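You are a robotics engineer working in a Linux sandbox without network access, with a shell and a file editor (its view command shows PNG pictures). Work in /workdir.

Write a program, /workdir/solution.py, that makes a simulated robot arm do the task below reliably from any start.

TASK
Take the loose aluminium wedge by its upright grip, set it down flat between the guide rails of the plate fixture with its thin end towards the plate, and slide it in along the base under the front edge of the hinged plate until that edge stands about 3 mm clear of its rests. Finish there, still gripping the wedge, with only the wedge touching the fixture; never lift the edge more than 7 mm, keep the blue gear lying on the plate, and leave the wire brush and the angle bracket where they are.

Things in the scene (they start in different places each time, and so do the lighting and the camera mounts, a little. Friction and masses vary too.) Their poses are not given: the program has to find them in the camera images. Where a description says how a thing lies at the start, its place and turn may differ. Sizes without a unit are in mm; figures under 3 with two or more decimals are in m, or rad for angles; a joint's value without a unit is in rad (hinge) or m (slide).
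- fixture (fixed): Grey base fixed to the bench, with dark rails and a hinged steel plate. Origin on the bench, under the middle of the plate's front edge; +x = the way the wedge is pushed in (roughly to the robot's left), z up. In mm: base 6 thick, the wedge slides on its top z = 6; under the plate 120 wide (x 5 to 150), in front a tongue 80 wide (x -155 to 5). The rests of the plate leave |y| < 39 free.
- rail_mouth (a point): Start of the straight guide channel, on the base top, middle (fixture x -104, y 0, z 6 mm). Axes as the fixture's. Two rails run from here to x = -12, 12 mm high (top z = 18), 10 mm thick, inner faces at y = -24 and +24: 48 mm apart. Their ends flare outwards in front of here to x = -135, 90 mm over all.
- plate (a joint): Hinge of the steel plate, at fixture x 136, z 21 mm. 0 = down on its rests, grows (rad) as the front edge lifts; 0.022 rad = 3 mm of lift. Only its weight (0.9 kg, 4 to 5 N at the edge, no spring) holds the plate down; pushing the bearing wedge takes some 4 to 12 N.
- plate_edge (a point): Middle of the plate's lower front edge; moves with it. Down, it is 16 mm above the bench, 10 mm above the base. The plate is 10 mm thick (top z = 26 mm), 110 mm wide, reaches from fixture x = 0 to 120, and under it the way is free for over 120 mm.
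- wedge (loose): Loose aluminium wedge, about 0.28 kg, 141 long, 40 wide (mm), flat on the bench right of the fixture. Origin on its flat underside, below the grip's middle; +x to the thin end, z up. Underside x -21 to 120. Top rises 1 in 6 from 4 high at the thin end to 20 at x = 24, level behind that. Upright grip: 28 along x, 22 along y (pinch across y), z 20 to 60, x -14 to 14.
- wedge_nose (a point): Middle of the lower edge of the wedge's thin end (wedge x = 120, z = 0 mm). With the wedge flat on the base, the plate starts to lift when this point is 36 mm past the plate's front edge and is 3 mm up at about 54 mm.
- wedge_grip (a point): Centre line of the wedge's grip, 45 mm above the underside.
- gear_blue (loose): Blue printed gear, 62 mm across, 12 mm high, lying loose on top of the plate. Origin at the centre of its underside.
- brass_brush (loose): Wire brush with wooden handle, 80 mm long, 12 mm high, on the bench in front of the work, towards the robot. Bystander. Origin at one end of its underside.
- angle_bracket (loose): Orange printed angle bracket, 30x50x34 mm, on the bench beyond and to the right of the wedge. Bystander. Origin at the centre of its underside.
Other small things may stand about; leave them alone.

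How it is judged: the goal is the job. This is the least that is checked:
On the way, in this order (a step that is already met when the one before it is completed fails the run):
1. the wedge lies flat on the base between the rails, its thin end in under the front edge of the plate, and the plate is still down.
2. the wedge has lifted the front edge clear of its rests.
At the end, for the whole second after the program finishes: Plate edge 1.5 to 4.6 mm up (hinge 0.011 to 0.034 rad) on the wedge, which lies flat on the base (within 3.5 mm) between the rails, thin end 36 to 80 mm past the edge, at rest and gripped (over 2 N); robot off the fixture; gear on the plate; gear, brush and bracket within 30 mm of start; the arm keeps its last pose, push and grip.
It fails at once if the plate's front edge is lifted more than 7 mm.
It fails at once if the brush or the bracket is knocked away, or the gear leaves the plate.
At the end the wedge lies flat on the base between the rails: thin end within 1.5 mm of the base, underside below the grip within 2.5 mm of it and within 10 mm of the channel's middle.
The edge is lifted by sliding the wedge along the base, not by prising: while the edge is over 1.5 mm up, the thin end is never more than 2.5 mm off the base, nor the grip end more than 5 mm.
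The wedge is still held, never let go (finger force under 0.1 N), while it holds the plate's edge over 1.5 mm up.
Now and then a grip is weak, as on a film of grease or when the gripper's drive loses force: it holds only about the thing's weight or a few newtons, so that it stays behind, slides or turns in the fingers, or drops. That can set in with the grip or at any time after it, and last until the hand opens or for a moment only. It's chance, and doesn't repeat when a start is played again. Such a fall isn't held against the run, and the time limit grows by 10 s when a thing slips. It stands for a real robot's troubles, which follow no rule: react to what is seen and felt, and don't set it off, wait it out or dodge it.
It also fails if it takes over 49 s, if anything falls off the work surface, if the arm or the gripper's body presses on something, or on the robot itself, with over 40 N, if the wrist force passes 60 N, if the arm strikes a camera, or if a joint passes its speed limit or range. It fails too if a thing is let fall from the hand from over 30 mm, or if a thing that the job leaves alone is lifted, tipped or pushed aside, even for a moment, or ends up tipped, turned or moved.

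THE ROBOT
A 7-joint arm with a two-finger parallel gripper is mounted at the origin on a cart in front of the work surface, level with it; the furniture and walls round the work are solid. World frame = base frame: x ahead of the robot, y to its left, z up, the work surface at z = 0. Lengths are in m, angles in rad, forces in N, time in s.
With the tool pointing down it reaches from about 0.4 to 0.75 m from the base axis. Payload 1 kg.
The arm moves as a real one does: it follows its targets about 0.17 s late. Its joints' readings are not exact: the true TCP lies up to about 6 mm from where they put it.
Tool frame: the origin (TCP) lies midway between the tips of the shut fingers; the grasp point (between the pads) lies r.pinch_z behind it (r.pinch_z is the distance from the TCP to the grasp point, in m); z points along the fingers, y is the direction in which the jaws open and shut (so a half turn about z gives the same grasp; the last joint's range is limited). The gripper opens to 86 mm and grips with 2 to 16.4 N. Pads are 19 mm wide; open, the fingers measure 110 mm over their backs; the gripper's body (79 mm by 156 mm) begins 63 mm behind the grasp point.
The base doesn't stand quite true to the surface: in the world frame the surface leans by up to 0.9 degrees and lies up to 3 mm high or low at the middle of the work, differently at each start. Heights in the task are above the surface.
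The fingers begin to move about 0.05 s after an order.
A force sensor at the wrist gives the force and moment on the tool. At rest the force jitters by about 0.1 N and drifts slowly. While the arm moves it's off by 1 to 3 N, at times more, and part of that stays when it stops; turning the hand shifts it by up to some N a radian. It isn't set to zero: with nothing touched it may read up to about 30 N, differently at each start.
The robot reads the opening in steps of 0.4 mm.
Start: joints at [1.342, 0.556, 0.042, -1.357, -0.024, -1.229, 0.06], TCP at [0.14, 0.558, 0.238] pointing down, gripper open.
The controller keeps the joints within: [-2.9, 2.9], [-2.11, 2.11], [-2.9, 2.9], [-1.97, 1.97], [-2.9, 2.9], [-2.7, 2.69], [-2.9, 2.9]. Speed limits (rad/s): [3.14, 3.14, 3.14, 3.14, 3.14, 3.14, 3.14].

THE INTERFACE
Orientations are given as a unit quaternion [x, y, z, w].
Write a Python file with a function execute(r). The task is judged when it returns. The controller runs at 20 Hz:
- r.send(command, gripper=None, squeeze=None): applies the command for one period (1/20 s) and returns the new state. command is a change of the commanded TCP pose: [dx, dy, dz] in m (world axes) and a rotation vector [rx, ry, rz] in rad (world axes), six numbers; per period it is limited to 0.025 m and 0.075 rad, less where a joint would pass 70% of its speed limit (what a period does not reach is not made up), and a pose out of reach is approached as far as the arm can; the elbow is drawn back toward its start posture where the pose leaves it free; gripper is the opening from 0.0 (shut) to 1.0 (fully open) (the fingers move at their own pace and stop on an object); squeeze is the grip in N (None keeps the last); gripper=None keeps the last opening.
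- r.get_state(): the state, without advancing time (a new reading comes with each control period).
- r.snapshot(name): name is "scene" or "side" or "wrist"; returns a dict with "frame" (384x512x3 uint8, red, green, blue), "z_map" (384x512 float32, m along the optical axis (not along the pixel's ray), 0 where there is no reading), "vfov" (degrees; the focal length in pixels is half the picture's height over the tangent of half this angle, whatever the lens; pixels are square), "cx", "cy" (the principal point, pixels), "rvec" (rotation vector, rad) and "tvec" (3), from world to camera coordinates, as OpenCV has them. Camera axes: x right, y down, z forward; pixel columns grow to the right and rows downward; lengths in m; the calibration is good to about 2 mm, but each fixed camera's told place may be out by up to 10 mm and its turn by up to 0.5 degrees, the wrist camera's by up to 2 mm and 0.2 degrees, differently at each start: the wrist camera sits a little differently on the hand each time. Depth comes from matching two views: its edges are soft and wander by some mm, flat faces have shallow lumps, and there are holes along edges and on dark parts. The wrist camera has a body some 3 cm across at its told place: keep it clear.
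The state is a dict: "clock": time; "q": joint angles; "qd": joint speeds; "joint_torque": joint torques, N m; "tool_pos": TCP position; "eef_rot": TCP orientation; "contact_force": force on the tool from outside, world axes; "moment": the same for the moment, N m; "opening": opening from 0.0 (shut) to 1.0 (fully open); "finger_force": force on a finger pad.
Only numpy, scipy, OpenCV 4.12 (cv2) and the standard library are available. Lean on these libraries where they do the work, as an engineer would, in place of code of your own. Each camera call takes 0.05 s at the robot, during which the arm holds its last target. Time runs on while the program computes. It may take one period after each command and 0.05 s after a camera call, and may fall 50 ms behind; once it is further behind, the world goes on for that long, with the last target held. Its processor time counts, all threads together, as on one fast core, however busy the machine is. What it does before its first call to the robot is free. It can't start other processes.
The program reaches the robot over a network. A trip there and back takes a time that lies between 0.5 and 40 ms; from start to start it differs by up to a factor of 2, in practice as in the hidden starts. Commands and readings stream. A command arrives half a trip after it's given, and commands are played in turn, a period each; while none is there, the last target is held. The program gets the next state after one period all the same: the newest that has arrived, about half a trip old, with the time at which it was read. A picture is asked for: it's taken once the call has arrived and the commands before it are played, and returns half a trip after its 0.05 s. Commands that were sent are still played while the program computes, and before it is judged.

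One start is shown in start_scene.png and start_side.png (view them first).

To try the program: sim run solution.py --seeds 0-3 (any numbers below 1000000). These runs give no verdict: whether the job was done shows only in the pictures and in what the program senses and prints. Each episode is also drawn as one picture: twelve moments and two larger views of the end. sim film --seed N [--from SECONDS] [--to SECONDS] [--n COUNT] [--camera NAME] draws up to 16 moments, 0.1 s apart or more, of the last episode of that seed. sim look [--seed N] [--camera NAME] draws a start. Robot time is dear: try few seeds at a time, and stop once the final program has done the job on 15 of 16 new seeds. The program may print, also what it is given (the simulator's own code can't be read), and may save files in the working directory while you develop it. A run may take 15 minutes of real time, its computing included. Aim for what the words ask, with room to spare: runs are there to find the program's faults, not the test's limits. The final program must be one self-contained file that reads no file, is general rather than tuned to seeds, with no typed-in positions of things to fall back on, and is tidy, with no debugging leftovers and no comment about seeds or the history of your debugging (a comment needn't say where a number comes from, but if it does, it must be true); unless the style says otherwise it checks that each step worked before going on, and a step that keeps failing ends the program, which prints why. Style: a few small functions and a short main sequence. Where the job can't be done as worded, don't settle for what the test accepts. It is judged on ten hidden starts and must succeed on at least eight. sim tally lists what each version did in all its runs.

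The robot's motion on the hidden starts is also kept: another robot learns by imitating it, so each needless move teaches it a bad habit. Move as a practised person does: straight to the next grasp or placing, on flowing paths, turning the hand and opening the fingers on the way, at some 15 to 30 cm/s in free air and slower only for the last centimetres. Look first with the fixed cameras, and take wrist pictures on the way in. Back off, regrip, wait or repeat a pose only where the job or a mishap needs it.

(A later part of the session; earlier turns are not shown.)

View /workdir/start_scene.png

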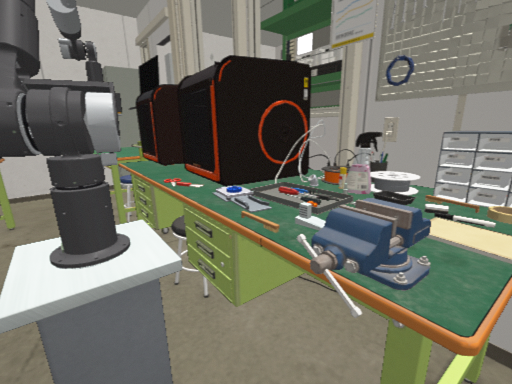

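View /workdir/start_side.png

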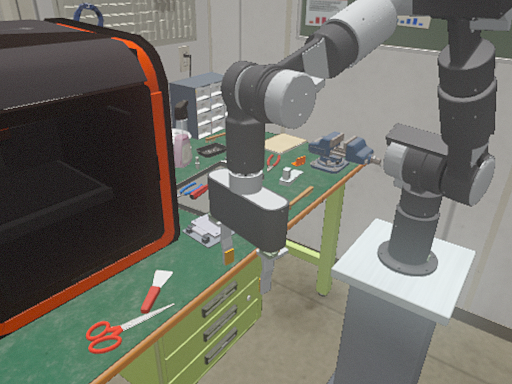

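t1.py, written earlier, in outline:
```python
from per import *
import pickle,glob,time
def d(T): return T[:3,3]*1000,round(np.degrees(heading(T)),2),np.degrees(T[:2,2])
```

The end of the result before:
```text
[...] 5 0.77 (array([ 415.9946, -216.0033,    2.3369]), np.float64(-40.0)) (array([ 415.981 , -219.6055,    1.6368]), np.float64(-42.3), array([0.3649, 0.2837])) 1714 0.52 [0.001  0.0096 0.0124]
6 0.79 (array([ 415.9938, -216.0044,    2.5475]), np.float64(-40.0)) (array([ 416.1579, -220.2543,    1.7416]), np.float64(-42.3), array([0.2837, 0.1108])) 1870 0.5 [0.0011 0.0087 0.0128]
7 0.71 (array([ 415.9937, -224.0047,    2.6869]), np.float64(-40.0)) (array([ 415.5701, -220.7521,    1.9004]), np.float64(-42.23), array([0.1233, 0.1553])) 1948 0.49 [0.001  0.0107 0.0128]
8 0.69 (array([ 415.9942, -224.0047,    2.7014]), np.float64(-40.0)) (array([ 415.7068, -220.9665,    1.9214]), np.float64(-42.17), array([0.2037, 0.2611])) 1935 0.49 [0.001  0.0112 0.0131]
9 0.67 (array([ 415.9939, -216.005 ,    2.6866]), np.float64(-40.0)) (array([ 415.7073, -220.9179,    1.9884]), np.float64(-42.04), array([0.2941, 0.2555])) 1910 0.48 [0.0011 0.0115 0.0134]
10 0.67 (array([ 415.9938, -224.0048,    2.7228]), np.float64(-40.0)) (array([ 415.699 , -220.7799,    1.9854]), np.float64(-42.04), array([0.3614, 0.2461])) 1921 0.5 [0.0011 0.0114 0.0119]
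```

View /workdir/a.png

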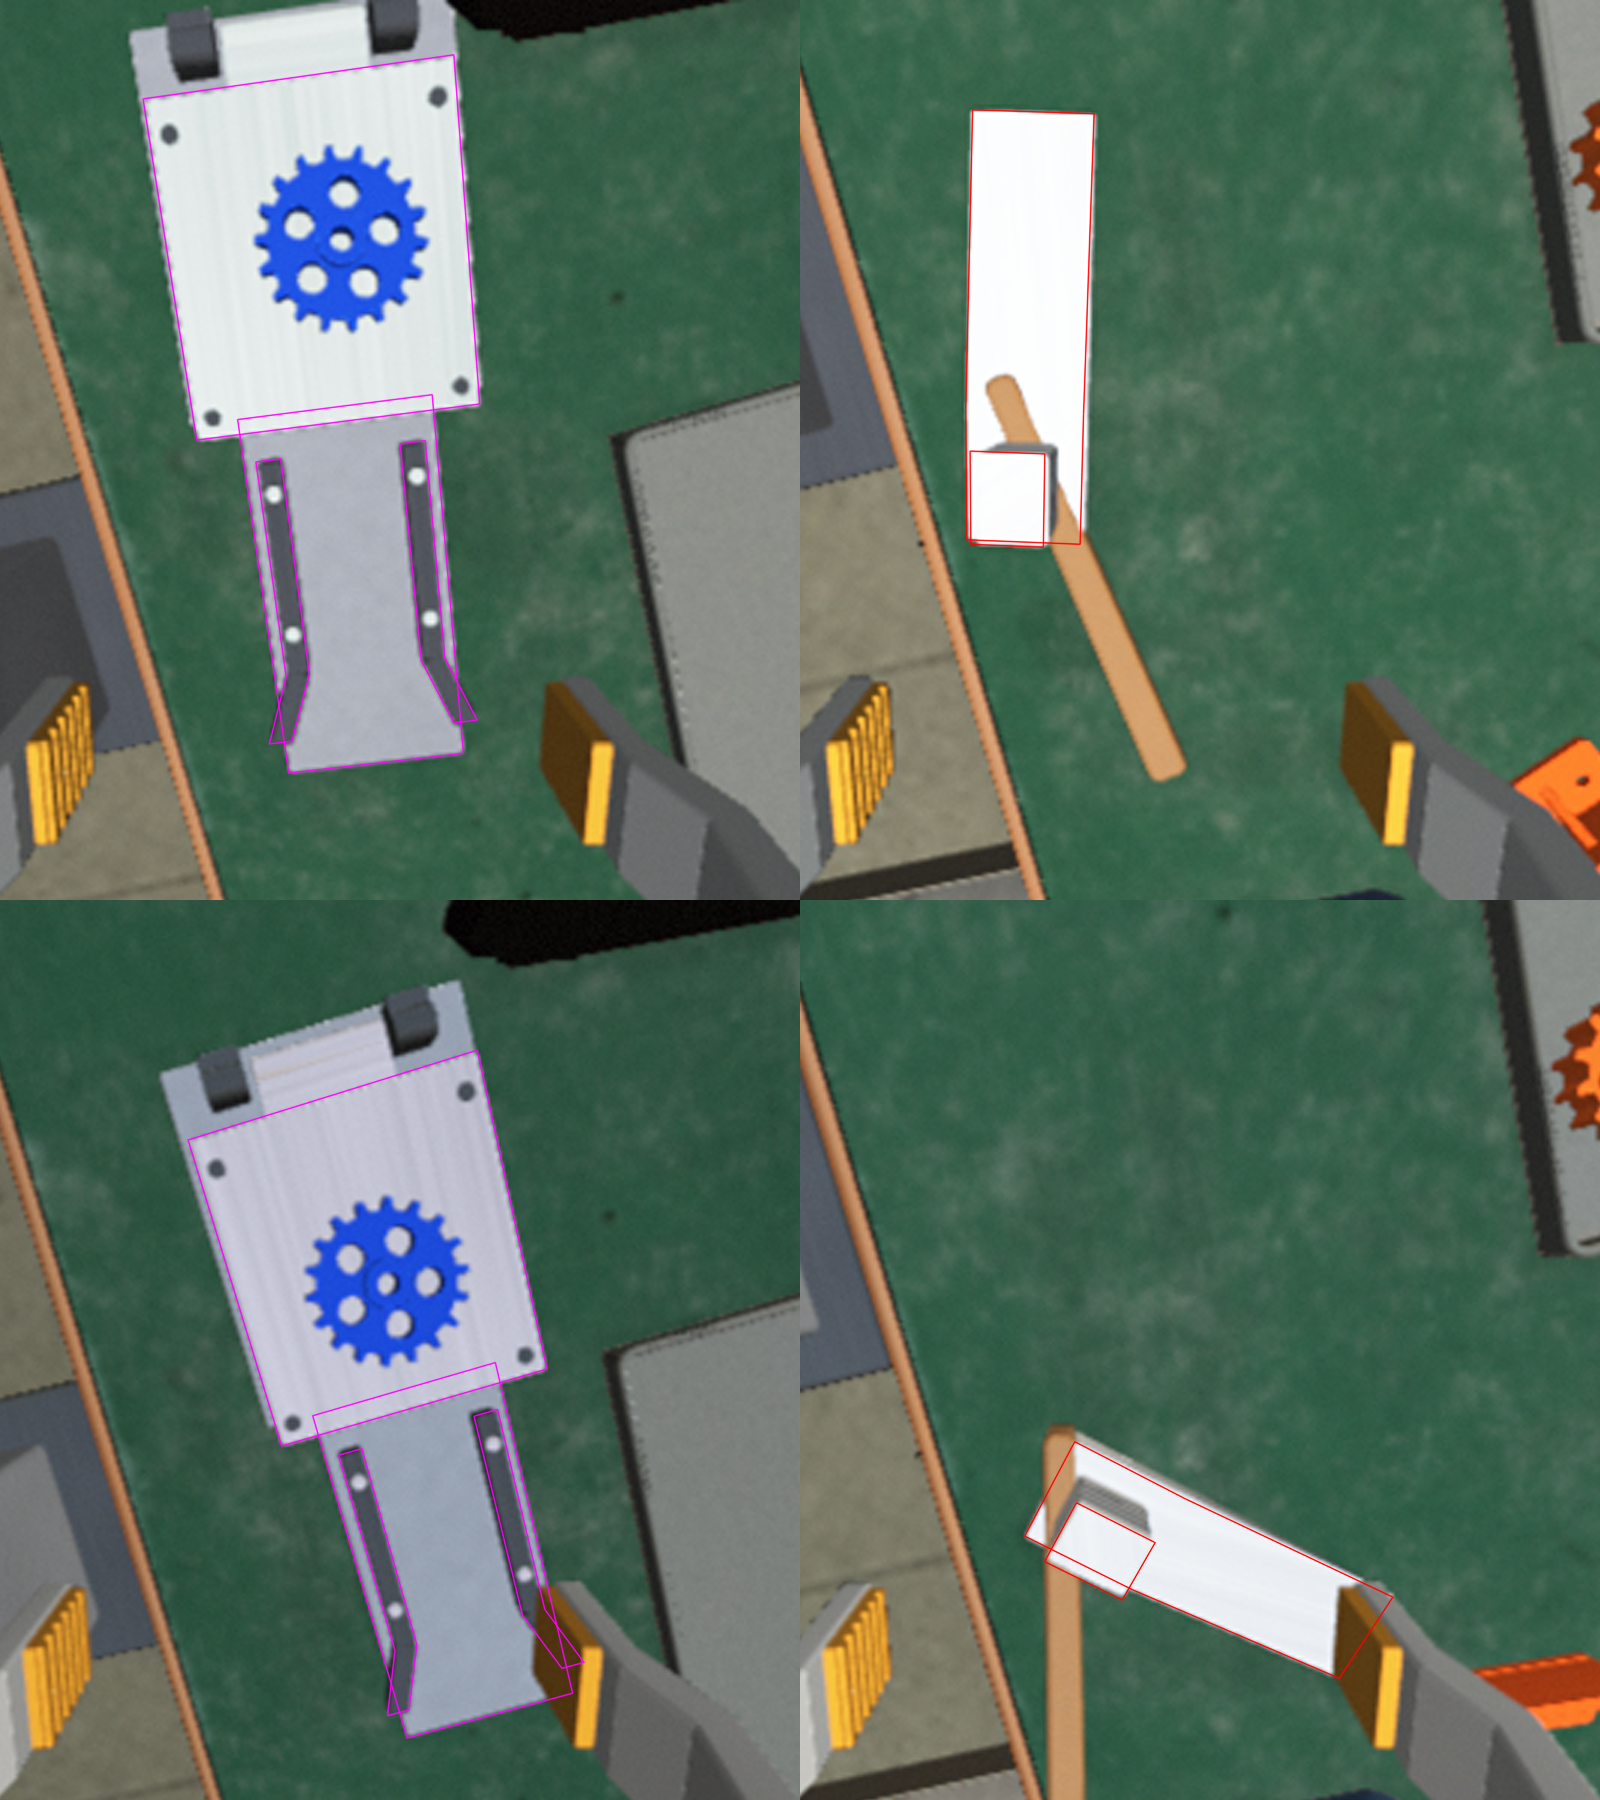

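```bash
cd /workdir; cat > solution.py <<'E'
"""Pick up the wedge, seat it between the rails and slide it under the hinged plate.

Poses are 4x4 matrices in metres; the shapes of the parts are given in millimetres.
"""
from collections import deque

import cv2
import numpy as np
from scipy.optimize import least_squares

MM = 1e-3
PERIOD = 0.05
LAG = 4                  # periods from a command to its reading
SPEED = 0.22             # mean speed in free air, m/s
TURN_RATE = 0.92         # mean turning rate, rad/s
WRIST_RANGE = 2.7        # usable turn of the last joint, rad
SQUEEZE = 16.4           # N
OPENING = 52 / 86        # clears the grip by 15 mm a side
PINCH_HEIGHT = 40 * MM   # above the wedge's underside
CARRY_HEIGHT = 45 * MM   # of the underside; clears the bracket and the gear
HOVER_HEIGHT = 26 * MM   # of the underside; clears the rails
BASE_TOP = 6 * MM
NOSE = 120 * MM
NOSE_SET_DOWN = -10 * MM  # positions of the thin end past the plate's edge
NOSE_GOAL = 54 * MM
NOSE_MAY_LET_GO = 42 * MM
PRESS = 4.5              # N of support from the base: the wedge's weight and a little more
ACROSS, HEIGHT, TURN, ALL = [0, 1], [2], [3, 4, 5], [0, 1, 2, 3, 4, 5]


class Failure(Exception):
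    """The job cannot go on."""


class Mishap(Exception):
    """The wedge has to be put down and gripped afresh."""


# ---------------------------------------------------------------- geometry

def pose(position=(0, 0, 0), rotvec=(0, 0, 0)):
    T = np.eye(4)
    T[:3, :3] = cv2.Rodrigues(np.array(rotvec, float))[0]
    T[:3, 3] = position
    return T


inv = np.linalg.inv
POINT_DOWN = pose(rotvec=(np.pi, 0, 0))


def rotvec(T):
    return cv2.Rodrigues(T[:3, :3])[0].ravel()


def heading(T):
    return np.arctan2(T[1, 0], T[0, 0])


def wrap(angle):
    return (angle + np.pi) % (2 * np.pi) - np.pi


def to_local(T, points):
    return (points - T[:3, 3]) @ T[:3, :3]


def to_coords(tool):
    """Radius, azimuth, height, yaw and two tilts; the yaw lies within the last joint's turn."""
    x, y, z = tool[:3, 3]
    azimuth = np.arctan2(y, x)
    yaw = azimuth + wrap(heading(tool) - azimuth)
    tilt = rotvec(tool @ POINT_DOWN @ pose(rotvec=(0, 0, -yaw)))
    return np.array([np.hypot(x, y), azimuth, z, yaw + tilt[2], tilt[0], tilt[1]])


def from_coords(coords):
    radius, azimuth, z, yaw, *tilt = coords
    position = (radius * np.cos(azimuth), radius * np.sin(azimuth), z)
    return pose(position, (*tilt, 0)) @ pose(rotvec=(0, 0, yaw)) @ POINT_DOWN


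def box(p, *limits):
    return np.maximum.reduce([np.abs(p[..., i] - (a + b) / 2) - (b - a) / 2 for i, (a, b) in enumerate(limits)])


def wedge_distance(points):
    """Signed distance in mm from points in the wedge's frame to its surface."""
    p = points / MM
    ramp = (p[:, 2] - 24 + p[:, 0] / 6) * np.cos(1 / 6)
    body = np.maximum(box(p, (-21, 120), (-20, 20), (-3, 20)), ramp)
    return np.minimum(body, box(p, (-14, 14), (-11, 11), (0, 60)))


def fixture_distance(points):
    """The same for the fixture and the bench it stands on."""
    p = points / MM
    rail = p.copy()
    rail[:, 1] = np.abs(p[:, 1]) - np.maximum(-104 - p[:, 0], 0) * 0.38
    return np.minimum.reduce([p[:, 2], box(p, (-155, 10), (-40, 40), (-20, 6)), box(p, (5, 150), (-60, 60), (-20, 6)),
                              box(p, (0, 120), (-55, 55), (16, 26)), box(rail, (-134, -12), (24, 34), (-20, 18))])


def grid(xs, ys, z):
    return np.array([(x, y, z(x) if callable(z) else z) for x in xs for y in ys]) * MM


# Templates: points on a part's top faces, and points on the bare bench round it.
WEDGE = (np.vstack([grid(range(25, 120, 10), (-14, 0, 14), lambda x: 24 - x / 6),
                    grid((-17, 0, 17), (-16, 16), 20), grid((-9, -3, 3, 9), (-6, 0, 6), 59)]),
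         np.vstack([grid(range(-10, 120, 20), (-30, 30), 0), grid((-32, 130), (-12, 12), 0)]))
FIXTURE = (np.vstack([grid((5, 115), range(-50, 51, 20), 26), grid(range(20, 110, 20), (-50, 50), 26),
                      grid(range(-100, -15, 10), (-29, 29), 18), grid(range(-145, -15, 20), (-14, 14), 6)]),
           np.vstack([grid(range(-150, -10, 20), (-54, 54), 0), grid(range(10, 150, 20), (-72, 72), 0)]))


# ---------------------------------------------------------------- vision

class View:
    """One picture: a world point and some colour classes for each pixel."""

    def __init__(self, shot):
        self.depth = z = shot["z_map"]
        self.focal = len(z) / 2 / np.tan(np.radians(shot["vfov"]) / 2)
        self.centre = np.array([shot["cx"], shot["cy"]])
        self.camera = inv(pose(shot["tvec"], shot["rvec"]))
        v, u = np.ogrid[:z.shape[0], :z.shape[1]]
        rays = [np.float32((u - shot["cx"]) / self.focal), np.float32((v - shot["cy"]) / self.focal), 1]
        self.points = cv2.transform(np.dstack([z * ray for ray in rays]), self.camera[:3])
        hsv = cv2.cvtColor(shot["frame"], cv2.COLOR_RGB2HSV)
        self.grey = cv2.inRange(hsv, (0, 0, 60), (180, 70, 255)) > 0
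        self.bright = self.grey & (hsv[..., 2] > 150)
        self.green = cv2.inRange(hsv, (55, 70, 25), (92, 255, 255)) > 0
        self.blue = cv2.inRange(hsv, (105, 160, 70), (125, 255, 255)) > 0
        self.valid = z > 0

    def mask_hand(self, tool, opening):
        """Leave out the pixels on and next to the gripper."""
        p = cv2.transform(self.points, inv(tool)[:3]) / MM
        fingers = (p[..., 2] < 3) & (np.abs(p[..., 0]) < 16) & (np.abs(p[..., 1]) > opening * 43 - 1)
        hand = self.valid & (fingers | (p[..., 2] < -48))
        self.valid &= cv2.dilate(np.uint8(hand), np.ones((7, 7), np.uint8)) == 0

    def bench(self):
        """A frame on the bench top, fitted to the green pixels."""
        p = self.points[::4, ::4][self.green[::4, ::4]]
        p = p[(np.abs(p[:, 2]) < 0.04) & (np.hypot(p[:, 0], p[:, 1]) < 0.8)]
        if len(p) < 30:
            raise Failure("the bench is not in view")
        A, keep = np.c_[p[:, :2], np.ones(len(p))], slice(None)
        for _ in range(3):
            plane = np.linalg.lstsq(A[keep], p[keep, 2], rcond=None)[0]
            error = np.abs(A @ plane - p[:, 2])
            keep = error < 3 * np.median(error)
        return pose((0, 0, plane[2]), (plane[1], -plane[0], 0))

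    def agreement(self, points, count, colour):
        """How well each row of template points (the first count on the part) fits; 1 is perfect."""
        p = to_local(np.float32(self.camera), np.float32(points))
        uv = np.rint(p[..., :2] / p[..., 2:] * self.focal + self.centre).astype(int)
        inside = np.clip(uv, 0, np.array(self.depth.shape[::-1]) - 1)
        at, in_frame = (inside[..., 1], inside[..., 0]), (inside == uv).all(-1)
        gap = (self.depth[at] - p[..., 2]) / (0.002 + 0.025 * p[..., 2] ** 2)
        on_part = (in_frame & (gap > -3)) * np.where(colour[at] & (np.abs(gap) < 1), 1, -1)
        on_bench = in_frame & self.green[at]
        return (on_part[:, :count].sum(1) + on_bench[:, count:].sum(1) / 2) / ((count + points.shape[1]) / 2)


def search(view, template, colour, bench, places, yaws):
    """The best score and pose of a template over places and yaws (degrees) on the bench."""
    best = (-1, None)
    origins = to_local(inv(bench), places)
    for yaw in np.radians(yaws) if len(places) else ():
        T = bench @ pose(rotvec=(0, 0, yaw))
        scores = view.agreement(origins[:, None] + np.vstack(template) @ T[:3, :3].T, len(template[0]), colour)
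        if scores.max() > best[0]:
            T[:3, 3] = origins[scores.argmax()]
            best = (scores.max(), T)
    return best


def fit(distance, points, guess, play):
    """Fit a shape to points. play: how far (mm, degrees) the guess may be out. Also counts the points on it."""
    scale = np.repeat([play[0] * MM, np.radians(play[1])], 3)
    local, x = to_local(guess, points), np.zeros(6)

    def offset(x):
        return pose(*np.split(x * scale, 2))

    for margin in (12, 4):
        near = local[np.abs(distance(to_local(offset(x), local))) < margin]
        some = near[::len(near) // 1500 + 1]
        x = least_squares(lambda x: np.r_[distance(to_local(offset(x), some)), x], x,
                          loss="soft_l1", f_scale=0.7, max_nfev=7, xtol=1e-3, ftol=1e-3).x
    return guess @ offset(x), np.sum(np.abs(distance(to_local(offset(x), near))) < 1.5)


def spot_gear(view):
    bench = view.bench()
    p = cv2.transform(view.points, inv(bench)[:3])
    mask = view.blue & (np.abs(p[..., 2] - 0.033) < 0.015) & (np.hypot(p[..., 0], p[..., 1]) < 0.7)
    count, labels, stats, _ = cv2.connectedComponentsWithStats(np.uint8(mask))
    if count < 2:
        raise Failure("the gear is not in view")
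    return np.median(p[labels == 1 + stats[1:, cv2.CC_STAT_AREA].argmax()], axis=0) * (1, 1, 0)


def spot_wedge(view, support=0.0):
    """Score and rough pose of the wedge, tried under everything bright that is as high as its grip."""
    bench = view.bench() @ pose((0, 0, support))
    p = to_local(bench, view.points[view.bright & view.valid])
    p = p[box(np.c_[np.hypot(p[:, 0], p[:, 1]), p[:, 2]], (0.34, 0.75), (0.045, 0.068)) < 0]
    places = np.unique(np.rint(p * (1, 1, 0) / 0.008), axis=0) * 0.008
    return search(view, WEDGE, view.bright, bench, places, range(0, 360, 10))


def spot_fixture(view):
    """The fixture's pose, tried at all places that put the gear on its plate."""
    places = spot_gear(view) + grid(range(-42, 43, 7), range(-95, -24, 7), 0)
    score, rough = search(view, FIXTURE, ~view.green, view.bench(), places, range(60, 121, 5))
    if score < 0.3:
        raise Failure("the fixture is not found under the gear")
    return fit_fixture(view, rough)


def fit_fixture(view, guess, wedge=None):
    points = view.points[::2, ::2][view.valid[::2, ::2]]
    points = points[box(to_local(guess, points) / MM, (-175, 115), (-70, 70), (-10, 32)) < 0]
    if wedge is not None:
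        points = points[wedge_distance(to_local(wedge, points)) > 5]
    return fit(fixture_distance, points, guess, (10, 3))[0]


def fit_wedge(view, guess, fixture, play=(10, 10)):
    points = view.points[::2, ::2][(view.valid & view.grey)[::2, ::2]]
    points = points[wedge_distance(to_local(guess, points)) < 25]
    p = to_local(fixture, points)
    plate = box(p / MM, (-4, 150), (-60, 60), (-20, 45)) < 0
    return fit(wedge_distance, points[(fixture_distance(p) > 3) & ~plate], guess, play)


# ---------------------------------------------------------------- motion

class Arm:
    """Moves the tool by smooth strokes that may overlap, so that corrections blend into a move."""

    def __init__(self, r):
        self.r = r
        camera = View(r.snapshot("wrist")).camera
        self.state = r.get_state()
        self.mount = inv(self.tool) @ camera
        self.plan = to_coords(self.tool)
        self.sent = deque([self.plan.copy()] * 2 * LAG, maxlen=2 * LAG)
        self.offset = np.zeros(6)   # reading minus command, learnt in free air
        self.touching = False
        self.strokes = []

    @property
    def tool(self):
        quat = np.asarray(self.state["eef_rot"])
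        angle = 2 * np.arccos(quat[3])
        return pose(self.state["tool_pos"], quat[:3] * angle / np.sin(angle / 2))

    @property
    def force(self):
        return np.asarray(self.state["contact_force"])

    @property
    def goal(self):
        return self.plan + sum(change * sum(shares) for change, shares in self.strokes)

    @property
    def time_left(self):
        return PERIOD * max((len(shares) for _, shares in self.strokes), default=0)

    def travel_time(self, tool):
        change = to_coords(tool) - self.plan
        way = np.linalg.norm(change[:3] * (1, self.plan[0] + change[0] / 2, 1))
        return max(way / SPEED, abs(change[3]) / TURN_RATE, 0.5)

    def aim(self, tool, seconds, axes=ALL, delay=0.0):
        """Add a stroke that brings the given coordinates to those of a tool pose."""
        change = np.zeros(6)
        change[axes] = (to_coords(tool) - self.goal)[axes]
        t = np.linspace(0, 1, max(round(seconds / PERIOD), 1) + 1)
        self.strokes.append((change, deque([0] * round(delay / PERIOD) + list(np.diff(t * t * (3 - 2 * t))))))

    def shift(self, move):
        self.plan = to_coords(pose(move) @ from_coords(self.plan))

    def step(self, gripper=None, squeeze=None):
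        self.plan = self.plan + sum(change * shares.popleft() for change, shares in self.strokes)
        self.strokes = [stroke for stroke in self.strokes if stroke[1]]
        if not self.touching:
            still = np.ptp(self.sent, axis=0) < (0.004, 0.008, 0.004, 0.02, 0.02, 0.02)
            self.offset += 0.15 * still * (to_coords(self.tool) - self.sent[-LAG] - self.offset)
        last = self.sent[-1]
        command = last + np.clip(self.plan - self.offset - last, -0.072, 0.072)
        a, b = from_coords(last), from_coords(command)
        self.sent.append(command)
        self.state = self.r.send(np.r_[b[:3, 3] - a[:3, 3], rotvec(b @ inv(a))], gripper, squeeze)

    def run(self, until=0.0, gripper=None):
        """Play the strokes until only that many seconds of them are left."""
        while self.time_left > until + 1e-6:
            self.step(gripper)

    def hold(self, periods, gripper=None):
        for _ in range(periods):
            self.step(gripper)

    def look(self):
        """A wrist picture and the tool's pose when it was taken."""
        view = View(self.r.snapshot("wrist"))
        tool = view.camera @ inv(self.mount)
        view.mask_hand(tool, self.state["opening"])
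        return view, tool


class Grip:
    """Where the wedge sits in the hand, checked against how it sat when the fingers closed."""

    def __init__(self, arm, wedge, fixture):
        self.arm = arm
        view, tool = arm.look()
        wedge, self.points = fit_wedge(view, wedge, fixture, (2, 0.5))
        self.first = self.held = inv(tool) @ wedge
        print("grip", np.round(self.held[:3, 3] / MM, 1), np.round(np.degrees(rotvec(inv(self.held) @ POINT_DOWN)), 2), self.points)

    @property
    def wedge(self):
        return self.arm.tool @ self.held

    def tool_for(self, wedge):
        return wedge @ inv(self.held)

    def feel(self):
        if self.arm.state["opening"] * 86 < 18:
            raise Mishap("the wedge is out of the fingers")
        if self.arm.state["finger_force"] < SQUEEZE / 3:
            raise Mishap("the fingers have lost their force")

    def see(self, fixture):
        view, tool = self.arm.look()
        wedge, points = fit_wedge(view, tool @ self.held, fixture, (2, 1))
        self.held = inv(tool) @ wedge
        moved = inv(self.first) @ self.held
        slide = np.linalg.norm((moved @ (0, 0, PINCH_HEIGHT, 1))[:3] - (0, 0, PINCH_HEIGHT))
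        if points < 0.35 * self.points or slide > 4 * MM or np.linalg.norm(rotvec(moved)) > np.radians(5):
            raise Mishap("the wedge has slipped in the fingers")
        return view, wedge

    def run(self, fixture, until=0.0):
        """Play the arm's strokes while watching the wedge."""
        periods = 0
        while self.arm.time_left > until + 1e-6:
            self.arm.step()
            self.feel()
            periods += 1
            if periods % 7 == 0 and self.arm.time_left > until + 0.15:
                self.see(fixture)
        return self.see(fixture)


# ---------------------------------------------------------------- the job

def raised(T, height):
    return pose((0, 0, height)) @ T


def nose_depth(wedge, fixture):
    return (inv(fixture) @ wedge @ (NOSE, 0, 0, 1))[0]


def choose_grasp(arm, wedge, goal):
    """The tool's pose in the wedge's frame: of the two ways round, the one with the least turning."""
    def cost(grasp):
        pick, place = to_coords(wedge @ grasp), to_coords(goal @ grasp)
        beyond_range = max(abs(pick[3] - pick[1]), abs(place[3] - place[1])) > WRIST_RANGE
        return 100 * beyond_range + abs(place[3] - pick[3]) + 0.3 * abs(pick[3] - arm.plan[3])
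    return min((pose((0, 0, PINCH_HEIGHT - arm.r.pinch_z), (0, 0, turn)) @ POINT_DOWN for turn in (0, np.pi)), key=cost)


def survey(r):
    """Rough places of the wedge and the gear from the fixed cameras."""
    views = [View(r.snapshot(name)) for name in ("scene", "side")]
    score, wedge = max((spot_wedge(view) for view in views), key=lambda found: found[0])
    if score < 0.2:
        raise Failure("the wedge is not in view")
    return wedge, spot_gear(views[0])


def fly_over(arm, above, gear):
    """Swing round to above the wedge, and measure the fixture in passing."""
    seconds = arm.travel_time(above)
    passing = to_coords(above)
    passing[0] = min(passing[0], 0.46)   # inside the furniture at the back of the bench
    arm.aim(from_coords(passing), 0.45 * seconds, [0])
    arm.aim(above, 0.4 * seconds, [0], delay=0.6 * seconds)
    arm.aim(above, seconds, [1])
    arm.aim(above, max(0.85 * seconds, abs(passing[3] - arm.plan[3]) / TURN_RATE), TURN)
    arm.aim(above, 0.5 * seconds, HEIGHT, delay=0.5 * seconds)
    while arm.strokes and arm.plan[1] > np.arctan2(gear[1], gear[0]) - 0.2:
        arm.step()
    return spot_fixture(arm.look()[0])


def reach(arm, grasp, fixture):
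    """Come down round the grip, refining the wedge's pose on the way."""
    arm.run(until=0.6, gripper=OPENING)
    view, _ = arm.look()
    score, wedge = spot_wedge(view)
    if score < 0.2:
        raise Failure("the wrist camera does not find the wedge")
    wedge, _ = fit_wedge(view, wedge, fixture)
    arm.aim(wedge @ grasp, 0.6, ACROSS + TURN)
    arm.aim(wedge @ grasp, 1.2, HEIGHT, delay=0.15)
    arm.run(until=0.7)
    wedge, _ = fit_wedge(arm.look()[0], wedge, fixture)
    arm.aim(wedge @ grasp, 0.4)
    arm.run()
    return wedge


def close(arm, wedge, fixture):
    arm.hold(2)
    arm.touching = True
    for _ in range(25):
        arm.step(0.0, SQUEEZE)
        if arm.state["finger_force"] > 0.8 * SQUEEZE:
            break
    grip = Grip(arm, wedge, fixture)
    grip.feel()
    return grip


def carry(arm, grip, fixture):
    """Lift the wedge and bring it over the channel; returns the fixture as seen from there."""
    def over_channel(height):
        return grip.tool_for(fixture @ pose((NOSE_SET_DOWN - NOSE, 0, height)))

    arm.aim(raised(from_coords(arm.plan), CARRY_HEIGHT), 0.7)
    grip.run(fixture, until=0.25)
    arm.touching = False
    seconds = max(arm.travel_time(over_channel(CARRY_HEIGHT)), 1.0)
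    arm.aim(over_channel(CARRY_HEIGHT), seconds, ACROSS + TURN)
    arm.aim(over_channel(HOVER_HEIGHT), 0.6, HEIGHT, delay=seconds - 0.3)
    view, wedge = grip.run(fixture, until=0.1)
    fixture = fit_fixture(view, fixture, wedge)
    arm.aim(over_channel(HOVER_HEIGHT), 0.3)
    return fixture


def seat(arm, grip, fixture):
    """Lower the wedge between the rails until the base bears it; returns the force reading in free air."""
    target = grip.tool_for(fixture @ pose((NOSE_SET_DOWN - NOSE, 0, BASE_TOP + 2 * MM)))
    arm.aim(target, 0.8, HEIGHT, delay=0.1)
    arm.hold(4)
    readings = []
    for _ in range(80):
        if arm.time_left < 0.2:
            arm.touching = True
            arm.shift((0, 0, -0.3 * MM))
        arm.step()
        grip.feel()
        readings.append(arm.force)
        free = np.median(readings[:12], axis=0)
        if arm.force[2] - free[2] > PRESS - 1.5:
            break
    arm.strokes = []
    _, wedge = grip.see(fixture)
    print("seat", np.round((inv(fixture) @ wedge)[:3, 3] / MM, 1), np.round(np.degrees(rotvec(inv(fixture) @ wedge)), 2))
    if abs((inv(fixture) @ wedge)[2, 3] - BASE_TOP) > 4 * MM:
        raise Mishap("the wedge has not come down on the base")
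    return free


def push(arm, grip, fixture, free):
    """Slide the wedge along the base, pressing lightly, until its thin end is at the goal."""
    steps = deque([0.0] * LAG, maxlen=LAG)
    for period in range(200):
        left = NOSE_GOAL - nose_depth(grip.wedge, fixture)
        if left < 0.7 * MM:
            break
        steps.append(np.clip(0.2 * (left - sum(steps)), 0, min(2 * MM, steps[-1] + 0.4 * MM)))
        _, side, up = (arm.force - free) @ fixture[:3, :3]
        give = np.clip([0.02 * (side - np.clip(side, -2, 2)), 0.02 * (up - PRESS)], -0.2, 0.2) * MM
        arm.shift(fixture[:3, :3] @ (steps[-1], *give))
        arm.step()
        grip.feel()
        if period % 6 == 5:
            grip.see(fixture)
    arm.hold(5)
    _, wedge = grip.see(fixture)
    print("end", nose_depth(wedge, fixture), np.round((inv(fixture) @ wedge)[:3, 3] / MM, 1), np.round(np.degrees(rotvec(inv(fixture) @ wedge)), 2))


def execute(r):
    try:
        wedge, gear = survey(r)
        arm = Arm(r)
        grasp = choose_grasp(arm, wedge, pose(gear, (0, 0, np.pi / 2)) @ pose((-0.19, 0, 0)))
        fixture = fly_over(arm, raised(wedge @ grasp, 0.11), gear)
        wedge = reach(arm, grasp, fixture)
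        grip = close(arm, wedge, fixture)
        fixture = carry(arm, grip, fixture)
        free = seat(arm, grip, fixture)
        push(arm, grip, fixture, free)
    except (Failure, Mishap) as error:
        print("Stopped:", error)
E
cat > wrap.txt <<'E'

# ---- development logging
import pickle, time, traceback
_execute = execute
_LOG = dict(steps=[], pics=[], fits=[])
_fw, _ff = fit_wedge, fit_fixture
def fit_wedge(view, guess, fixture, *a):
    out = _fw(view, guess, fixture, *a); _LOG['fits'].append(('w', len(_LOG['pics'])-1, out[0], out[1], guess, fixture)); return out
def fit_fixture(view, guess, *a):
    out = _ff(view, guess, *a); _LOG['fits'].append(('f', len(_LOG['pics'])-1, out, 0, guess, None)); return out
class _R:
    def __init__(s, r): s.r=r; s.pinch_z=r.pinch_z; s.t0=None; s.done=False; s.g=1
    def get_state(s): return s.r.get_state()
    def snapshot(s, n):
        p=s.r.snapshot(n); _LOG['pics'].append((n,p,s.r.get_state())); return p
    def send(s, c, g=None, q=None):
        import sys
        st=s.r.get_state(); f=sys._getframe(); names=[]
        while f: names.append(f.f_code.co_name); f=f.f_back
        ph=names[names.index('execute')-1]
        q=_hook(s,st,names,g,q)
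        st=s.r.send(c,g,q); _LOG['steps'].append((ph,np.array(c),st)); return st
def _hook(s,st,names,g,q): return q
#HOOK
def execute(r):
    R=_R(r)
    try: _execute(R)
    except Exception: print(traceback.format_exc())
    for _ in range(3): _LOG['steps'].append(('after',np.zeros(6),r.send(np.zeros(6))))
    _LOG['end']={n:r.snapshot(n) for n in ('wrist','side','scene')}
    fn='d/run_%d.pkl'%(time.time()*1000); pickle.dump(_LOG,open(fn,'wb')); print(fn)
E
cat > t2.py <<'E'
from solution import *
import pickle,glob
for fn in sorted(glob.glob('d/cap*')+glob.glob('d/fly*')):
    o=pickle.load(open(fn,'rb'))
    for n in('scene','side'):
        s,T=spot_wedge(View(o[n]));print(fn,n,round(s,2),np.round(T[:3,3],3),round(np.degrees(heading(T))))
T=pose((.4,.1,.2),(.05,-.03,0))@pose(rotvec=(0,0,2))@POINT_DOWN
print(to_coords(T),np.abs(from_coords(to_coords(T))-T).max())
E
python3 t2.py
```

```text
d/cap_1799212872957.pkl scene 0.65 [ 0.424 -0.008 -0.001] -100
d/cap_1799212872957.pkl side 0.67 [-0.104 -0.704 -0.025] -110
d/cap_1799212872984.pkl scene 0.61 [ 0.408 -0.168 -0.007] -10
d/cap_1799212872984.pkl side 0.77 [ 0.408 -0.16   0.008] -10
d/cap_1799212872992.pkl scene 0.49 [ 0.416 -0.144  0.01 ] 10
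d/cap_1799212872992.pkl side 0.81 [ 0.416 -0.112 -0.013] 0
d/cap_1799212873127.pkl scene 0.44 [ 0.536 -0.24  -0.004] -140
d/cap_1799212873127.pkl side 0.85 [ 0.528 -0.232 -0.002] -140
d/fly_1799213052813.pkl scene 0.54 [ 0.392 -0.168 -0.001] 70
d/fly_1799213052813.pkl side 0.82 [ 0.408 -0.16   0.004] 80
d/fly_1799213061191.pkl scene 0.2 [ 0.408 -0.24  -0.003] -20
d/fly_1799213061191.pkl side 0.79 [ 0.408 -0.208  0.001] -40
[ 0.41231056  0.24497866  0.2         2.00000022  0.05001189 -0.02998017] 1.9819342039085336e-05
```

```bash
cd /workdir; python3 - <<'E'
s=open('solution.py').read()
s=s.replace("""        return (on_part[:, :count].sum(1) + on_bench[:, count:].sum(1) / 2) / ((count + points.shape[1]) / 2)""","""        return on_part[:, :count].mean(1) * (0.3 + 0.7 * on_bench[:, count:].mean(1))""")
s=s.replace("""    p = p[box(np.c_[np.hypot(p[:, 0], p[:, 1]), p[:, 2]], (0.34, 0.75), (0.045, 0.068)) < 0]
""","""    in_reach = (p[:, 0] > 0.3) & (np.hypot(p[:, 0], p[:, 1]) < 0.75)
    p = p[in_reach & (p[:, 2] > 0.045) & (p[:, 2] < 0.068)]
""")
open('solution.py','w').write(s)
E
cat >> t2.py <<'E'
for fn in sorted(glob.glob('d/fly*')):
    o=pickle.load(open(fn,'rb'))
    for i,(w,s,p) in enumerate(o['pics']):
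        v=View(w); sc,T=spot_wedge(v)
        try: F=np.round(spot_fixture(v)[:3,3],4)
        except Failure as e: F=e
        print(i,round(sc,2),None if T is None else np.round(T[:3,3],3),F)
E
python3 t2.py
cat > go.sh <<'E'
cat solution.py wrap.txt > dev.py
[ -n "$2" ] && cat $2 >> dev.py
sim run dev.py --seeds $1
E
```

```text
d/cap_1799212872957.pkl scene 0.32 [ 0.432  0.008 -0.   ] -100
d/cap_1799212872957.pkl side 0.35 [ 0.448  0.008 -0.005] -100
d/cap_1799212872984.pkl scene 0.39 [ 0.408 -0.168 -0.007] -10
d/cap_1799212872984.pkl side 0.51 [ 0.408 -0.16   0.008] -10
d/cap_1799212872992.pkl scene 0.28 [ 0.416 -0.144  0.01 ] 10
d/cap_1799212872992.pkl side 0.53 [ 0.416 -0.112 -0.013] 0
d/cap_1799212873127.pkl scene 0.24 [ 0.536 -0.24  -0.004] -140
d/cap_1799212873127.pkl side 0.6 [ 0.528 -0.232 -0.002] -140
d/fly_1799213052813.pkl scene 0.35 [ 0.392 -0.168 -0.001] 70
d/fly_1799213052813.pkl side 0.55 [ 0.408 -0.16   0.004] 80
d/fly_1799213061191.pkl scene 0.09 [ 0.408 -0.24  -0.003] -20
d/fly_1799213061191.pkl side 0.52 [ 0.408 -0.208  0.001] -40
[ 0.41231056  0.24497866  0.2         2.00000022  0.05001189 -0.02998017] 1.9819342039085336e-05
0 0.04 [0.44  0.24  0.001] [0.4683 0.2092 0.0007]
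1 -0.09 [0.472 0.144 0.002] [0.4684 0.2087 0.0009]
2 -0.06 [ 0.424 -0.04   0.002] [0.4689 0.2086 0.001 ]
3 -0.02 [ 0.408 -0.104  0.002] [0.4684 0.2088 0.0008]
4 0.42 [ 0.408 -0.16   0.003] the gear is not in view
5 0.81 [ 0.4   -0.168  0.003] the gear is not in view
6 0.66 [ 0.4   -0.168  0.003] the gear is not in view
7 0.79 [ 0.4   -0.168  0.003] the gear is not in view
8 0.78 [ 0.4   -0.168  0.003] the gear is not in view
9 0.72 [ 0.4   -0.168  0.003] the gear is not in view
10 0.76 [ 0.4   -0.168  0.003] the gear is not in view
0 -0.01 [ 0.488  0.208 -0.   ] [ 0.4906  0.1756 -0.0005]
1 -0.01 [0.488 0.176 0.   ] [ 4.904e-01  1.743e-01 -1.000e-04]
2 -1 None [4.907e-01 1.752e-01 2.000e-04]
3 -1 None [4.902e-01 1.752e-01 2.000e-04]
4 -1 None the gear is not in view
5 0.6 [ 0.416 -0.216  0.002] the gear is not in view
6 0.7 [ 0.416 -0.224  0.003] the gear is not in view
7 0.76 [ 0.416 -0.224  0.003] the gear is not in view
8 0.65 [ 0.416 -0.224  0.003] the gear is not in view
9 0.57 [ 0.416 -0.224  0.003] the gear is not in view
10 0.62 [ 0.416 -0.224  0.003] the gear is not in view
```

```bash
cd /workdir; python3 - <<'E'
s=open('solution.py').read()
s=s.replace("""    if score < 0.2:
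        raise Failure("the wedge is not in view")""","""    if score < 0.1:
        raise Failure("the wedge is not in view")""").replace("score < 0.3","score < 0.2")
open('solution.py','w').write(s)
E
bash go.sh 10; bash go.sh 27
cat > an.py <<'E'
import sys,pickle,numpy as np,cv2
from solution import *
from t1 import draw
np.set_printoptions(precision=2,suppress=True,linewidth=220)
def load(fn): return pickle.load(open(fn,'rb'))
def fits(o):
    F=[f[2] for f in o['fits'] if f[0]=='f'][-1]
    for k,i,T,n,g,_ in o['fits']:
        rel=inv(F)@T; print(k,i,round(o['pics'][i][2]['clock'],2),rel[:3,3]*1000,np.degrees(rotvec(rel)),n)
def steps(o,phases,k=1):
    F=[f[2] for f in o['fits'] if f[0]=='f'][-1]
    f0=o['steps'][0][2]['contact_force']
    for j,(ph,c,s) in enumerate(o['steps']):
        if ph in phases and j%k==0: print(ph,'%.2f'%s['clock'],'cmd',c[:3]@F[:3,:3]*1000,'p',to_local(F,s['tool_pos'])*1000,'F',(s['contact_force']-f0)@F[:3,:3],'M',s['moment']@F[:3,:3],'%.1f %.1f'%(s['opening']*86,s['finger_force']))
def sheet(o,idx=None,out='a.png',cols=3,k=1.25):
    ims=[]
    ii=sorted(set(f[1] for f in o['fits']))
    if idx is not None: ii=[ii[j] for j in idx]
    for i in ii:
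        im=None
        for f in o['fits']:
            if f[1]==i: im=draw(o['pics'][i][1],f[2],f[0],k,im)
        cv2.putText(im,'%d %.2f'%(i,o['pics'][i][2]['clock']),(5,20),0,.7,(0,255,255),2); ims.append(im)
    while len(ims)%cols: ims.append(ims[0]*0)
    cv2.imwrite(out,np.vstack([np.hstack(ims[j:j+cols]) for j in range(0,len(ims),cols)]))
E
```

```text
seed 10: ran (13.78 s)
  peaks (forces smoothed over 0.04 s; joint_speed as a share of its limit): {'wrist_N': 11.48, 'joint_speed': 0.26}
  printed:
    grip [-0.1 -0.8 26.2] [-0.05 -0.05  0.3 ] 4202
    seat [-130.3   -0.4    5.6] [ 0.33 -0.08  0.57]
    end 0.053780518236746455 [-66.2  -0.8   5.7] [ 0.15 -0.17  0.44]
    d/run_1799213489710.pkl
seed 10 drawn, picture: /workdir/pics/film_7_10.png
1 run
seed 27: ran (17.02 s, 0.05 s of it while the program computed)
  peaks (forces smoothed over 0.04 s; joint_speed as a share of its limit): {'wrist_N': 14.41, 'joint_speed': 0.39}
  printed:
    grip [-0.9  2.  27.1] [-3.600e-01 -1.600e-01 -1.797e+02] 1545
    seat [-130.4    0.7    5.3] [ 0.1  -0.06 -0.47]
    end 0.056533950273989414 [-63.5   0.4   5.7] [ 0.05 -0.06  0.03]
    d/run_1799213508108.pkl
seed 27 drawn, picture: /workdir/pics/film_8_27.png
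1 run
```

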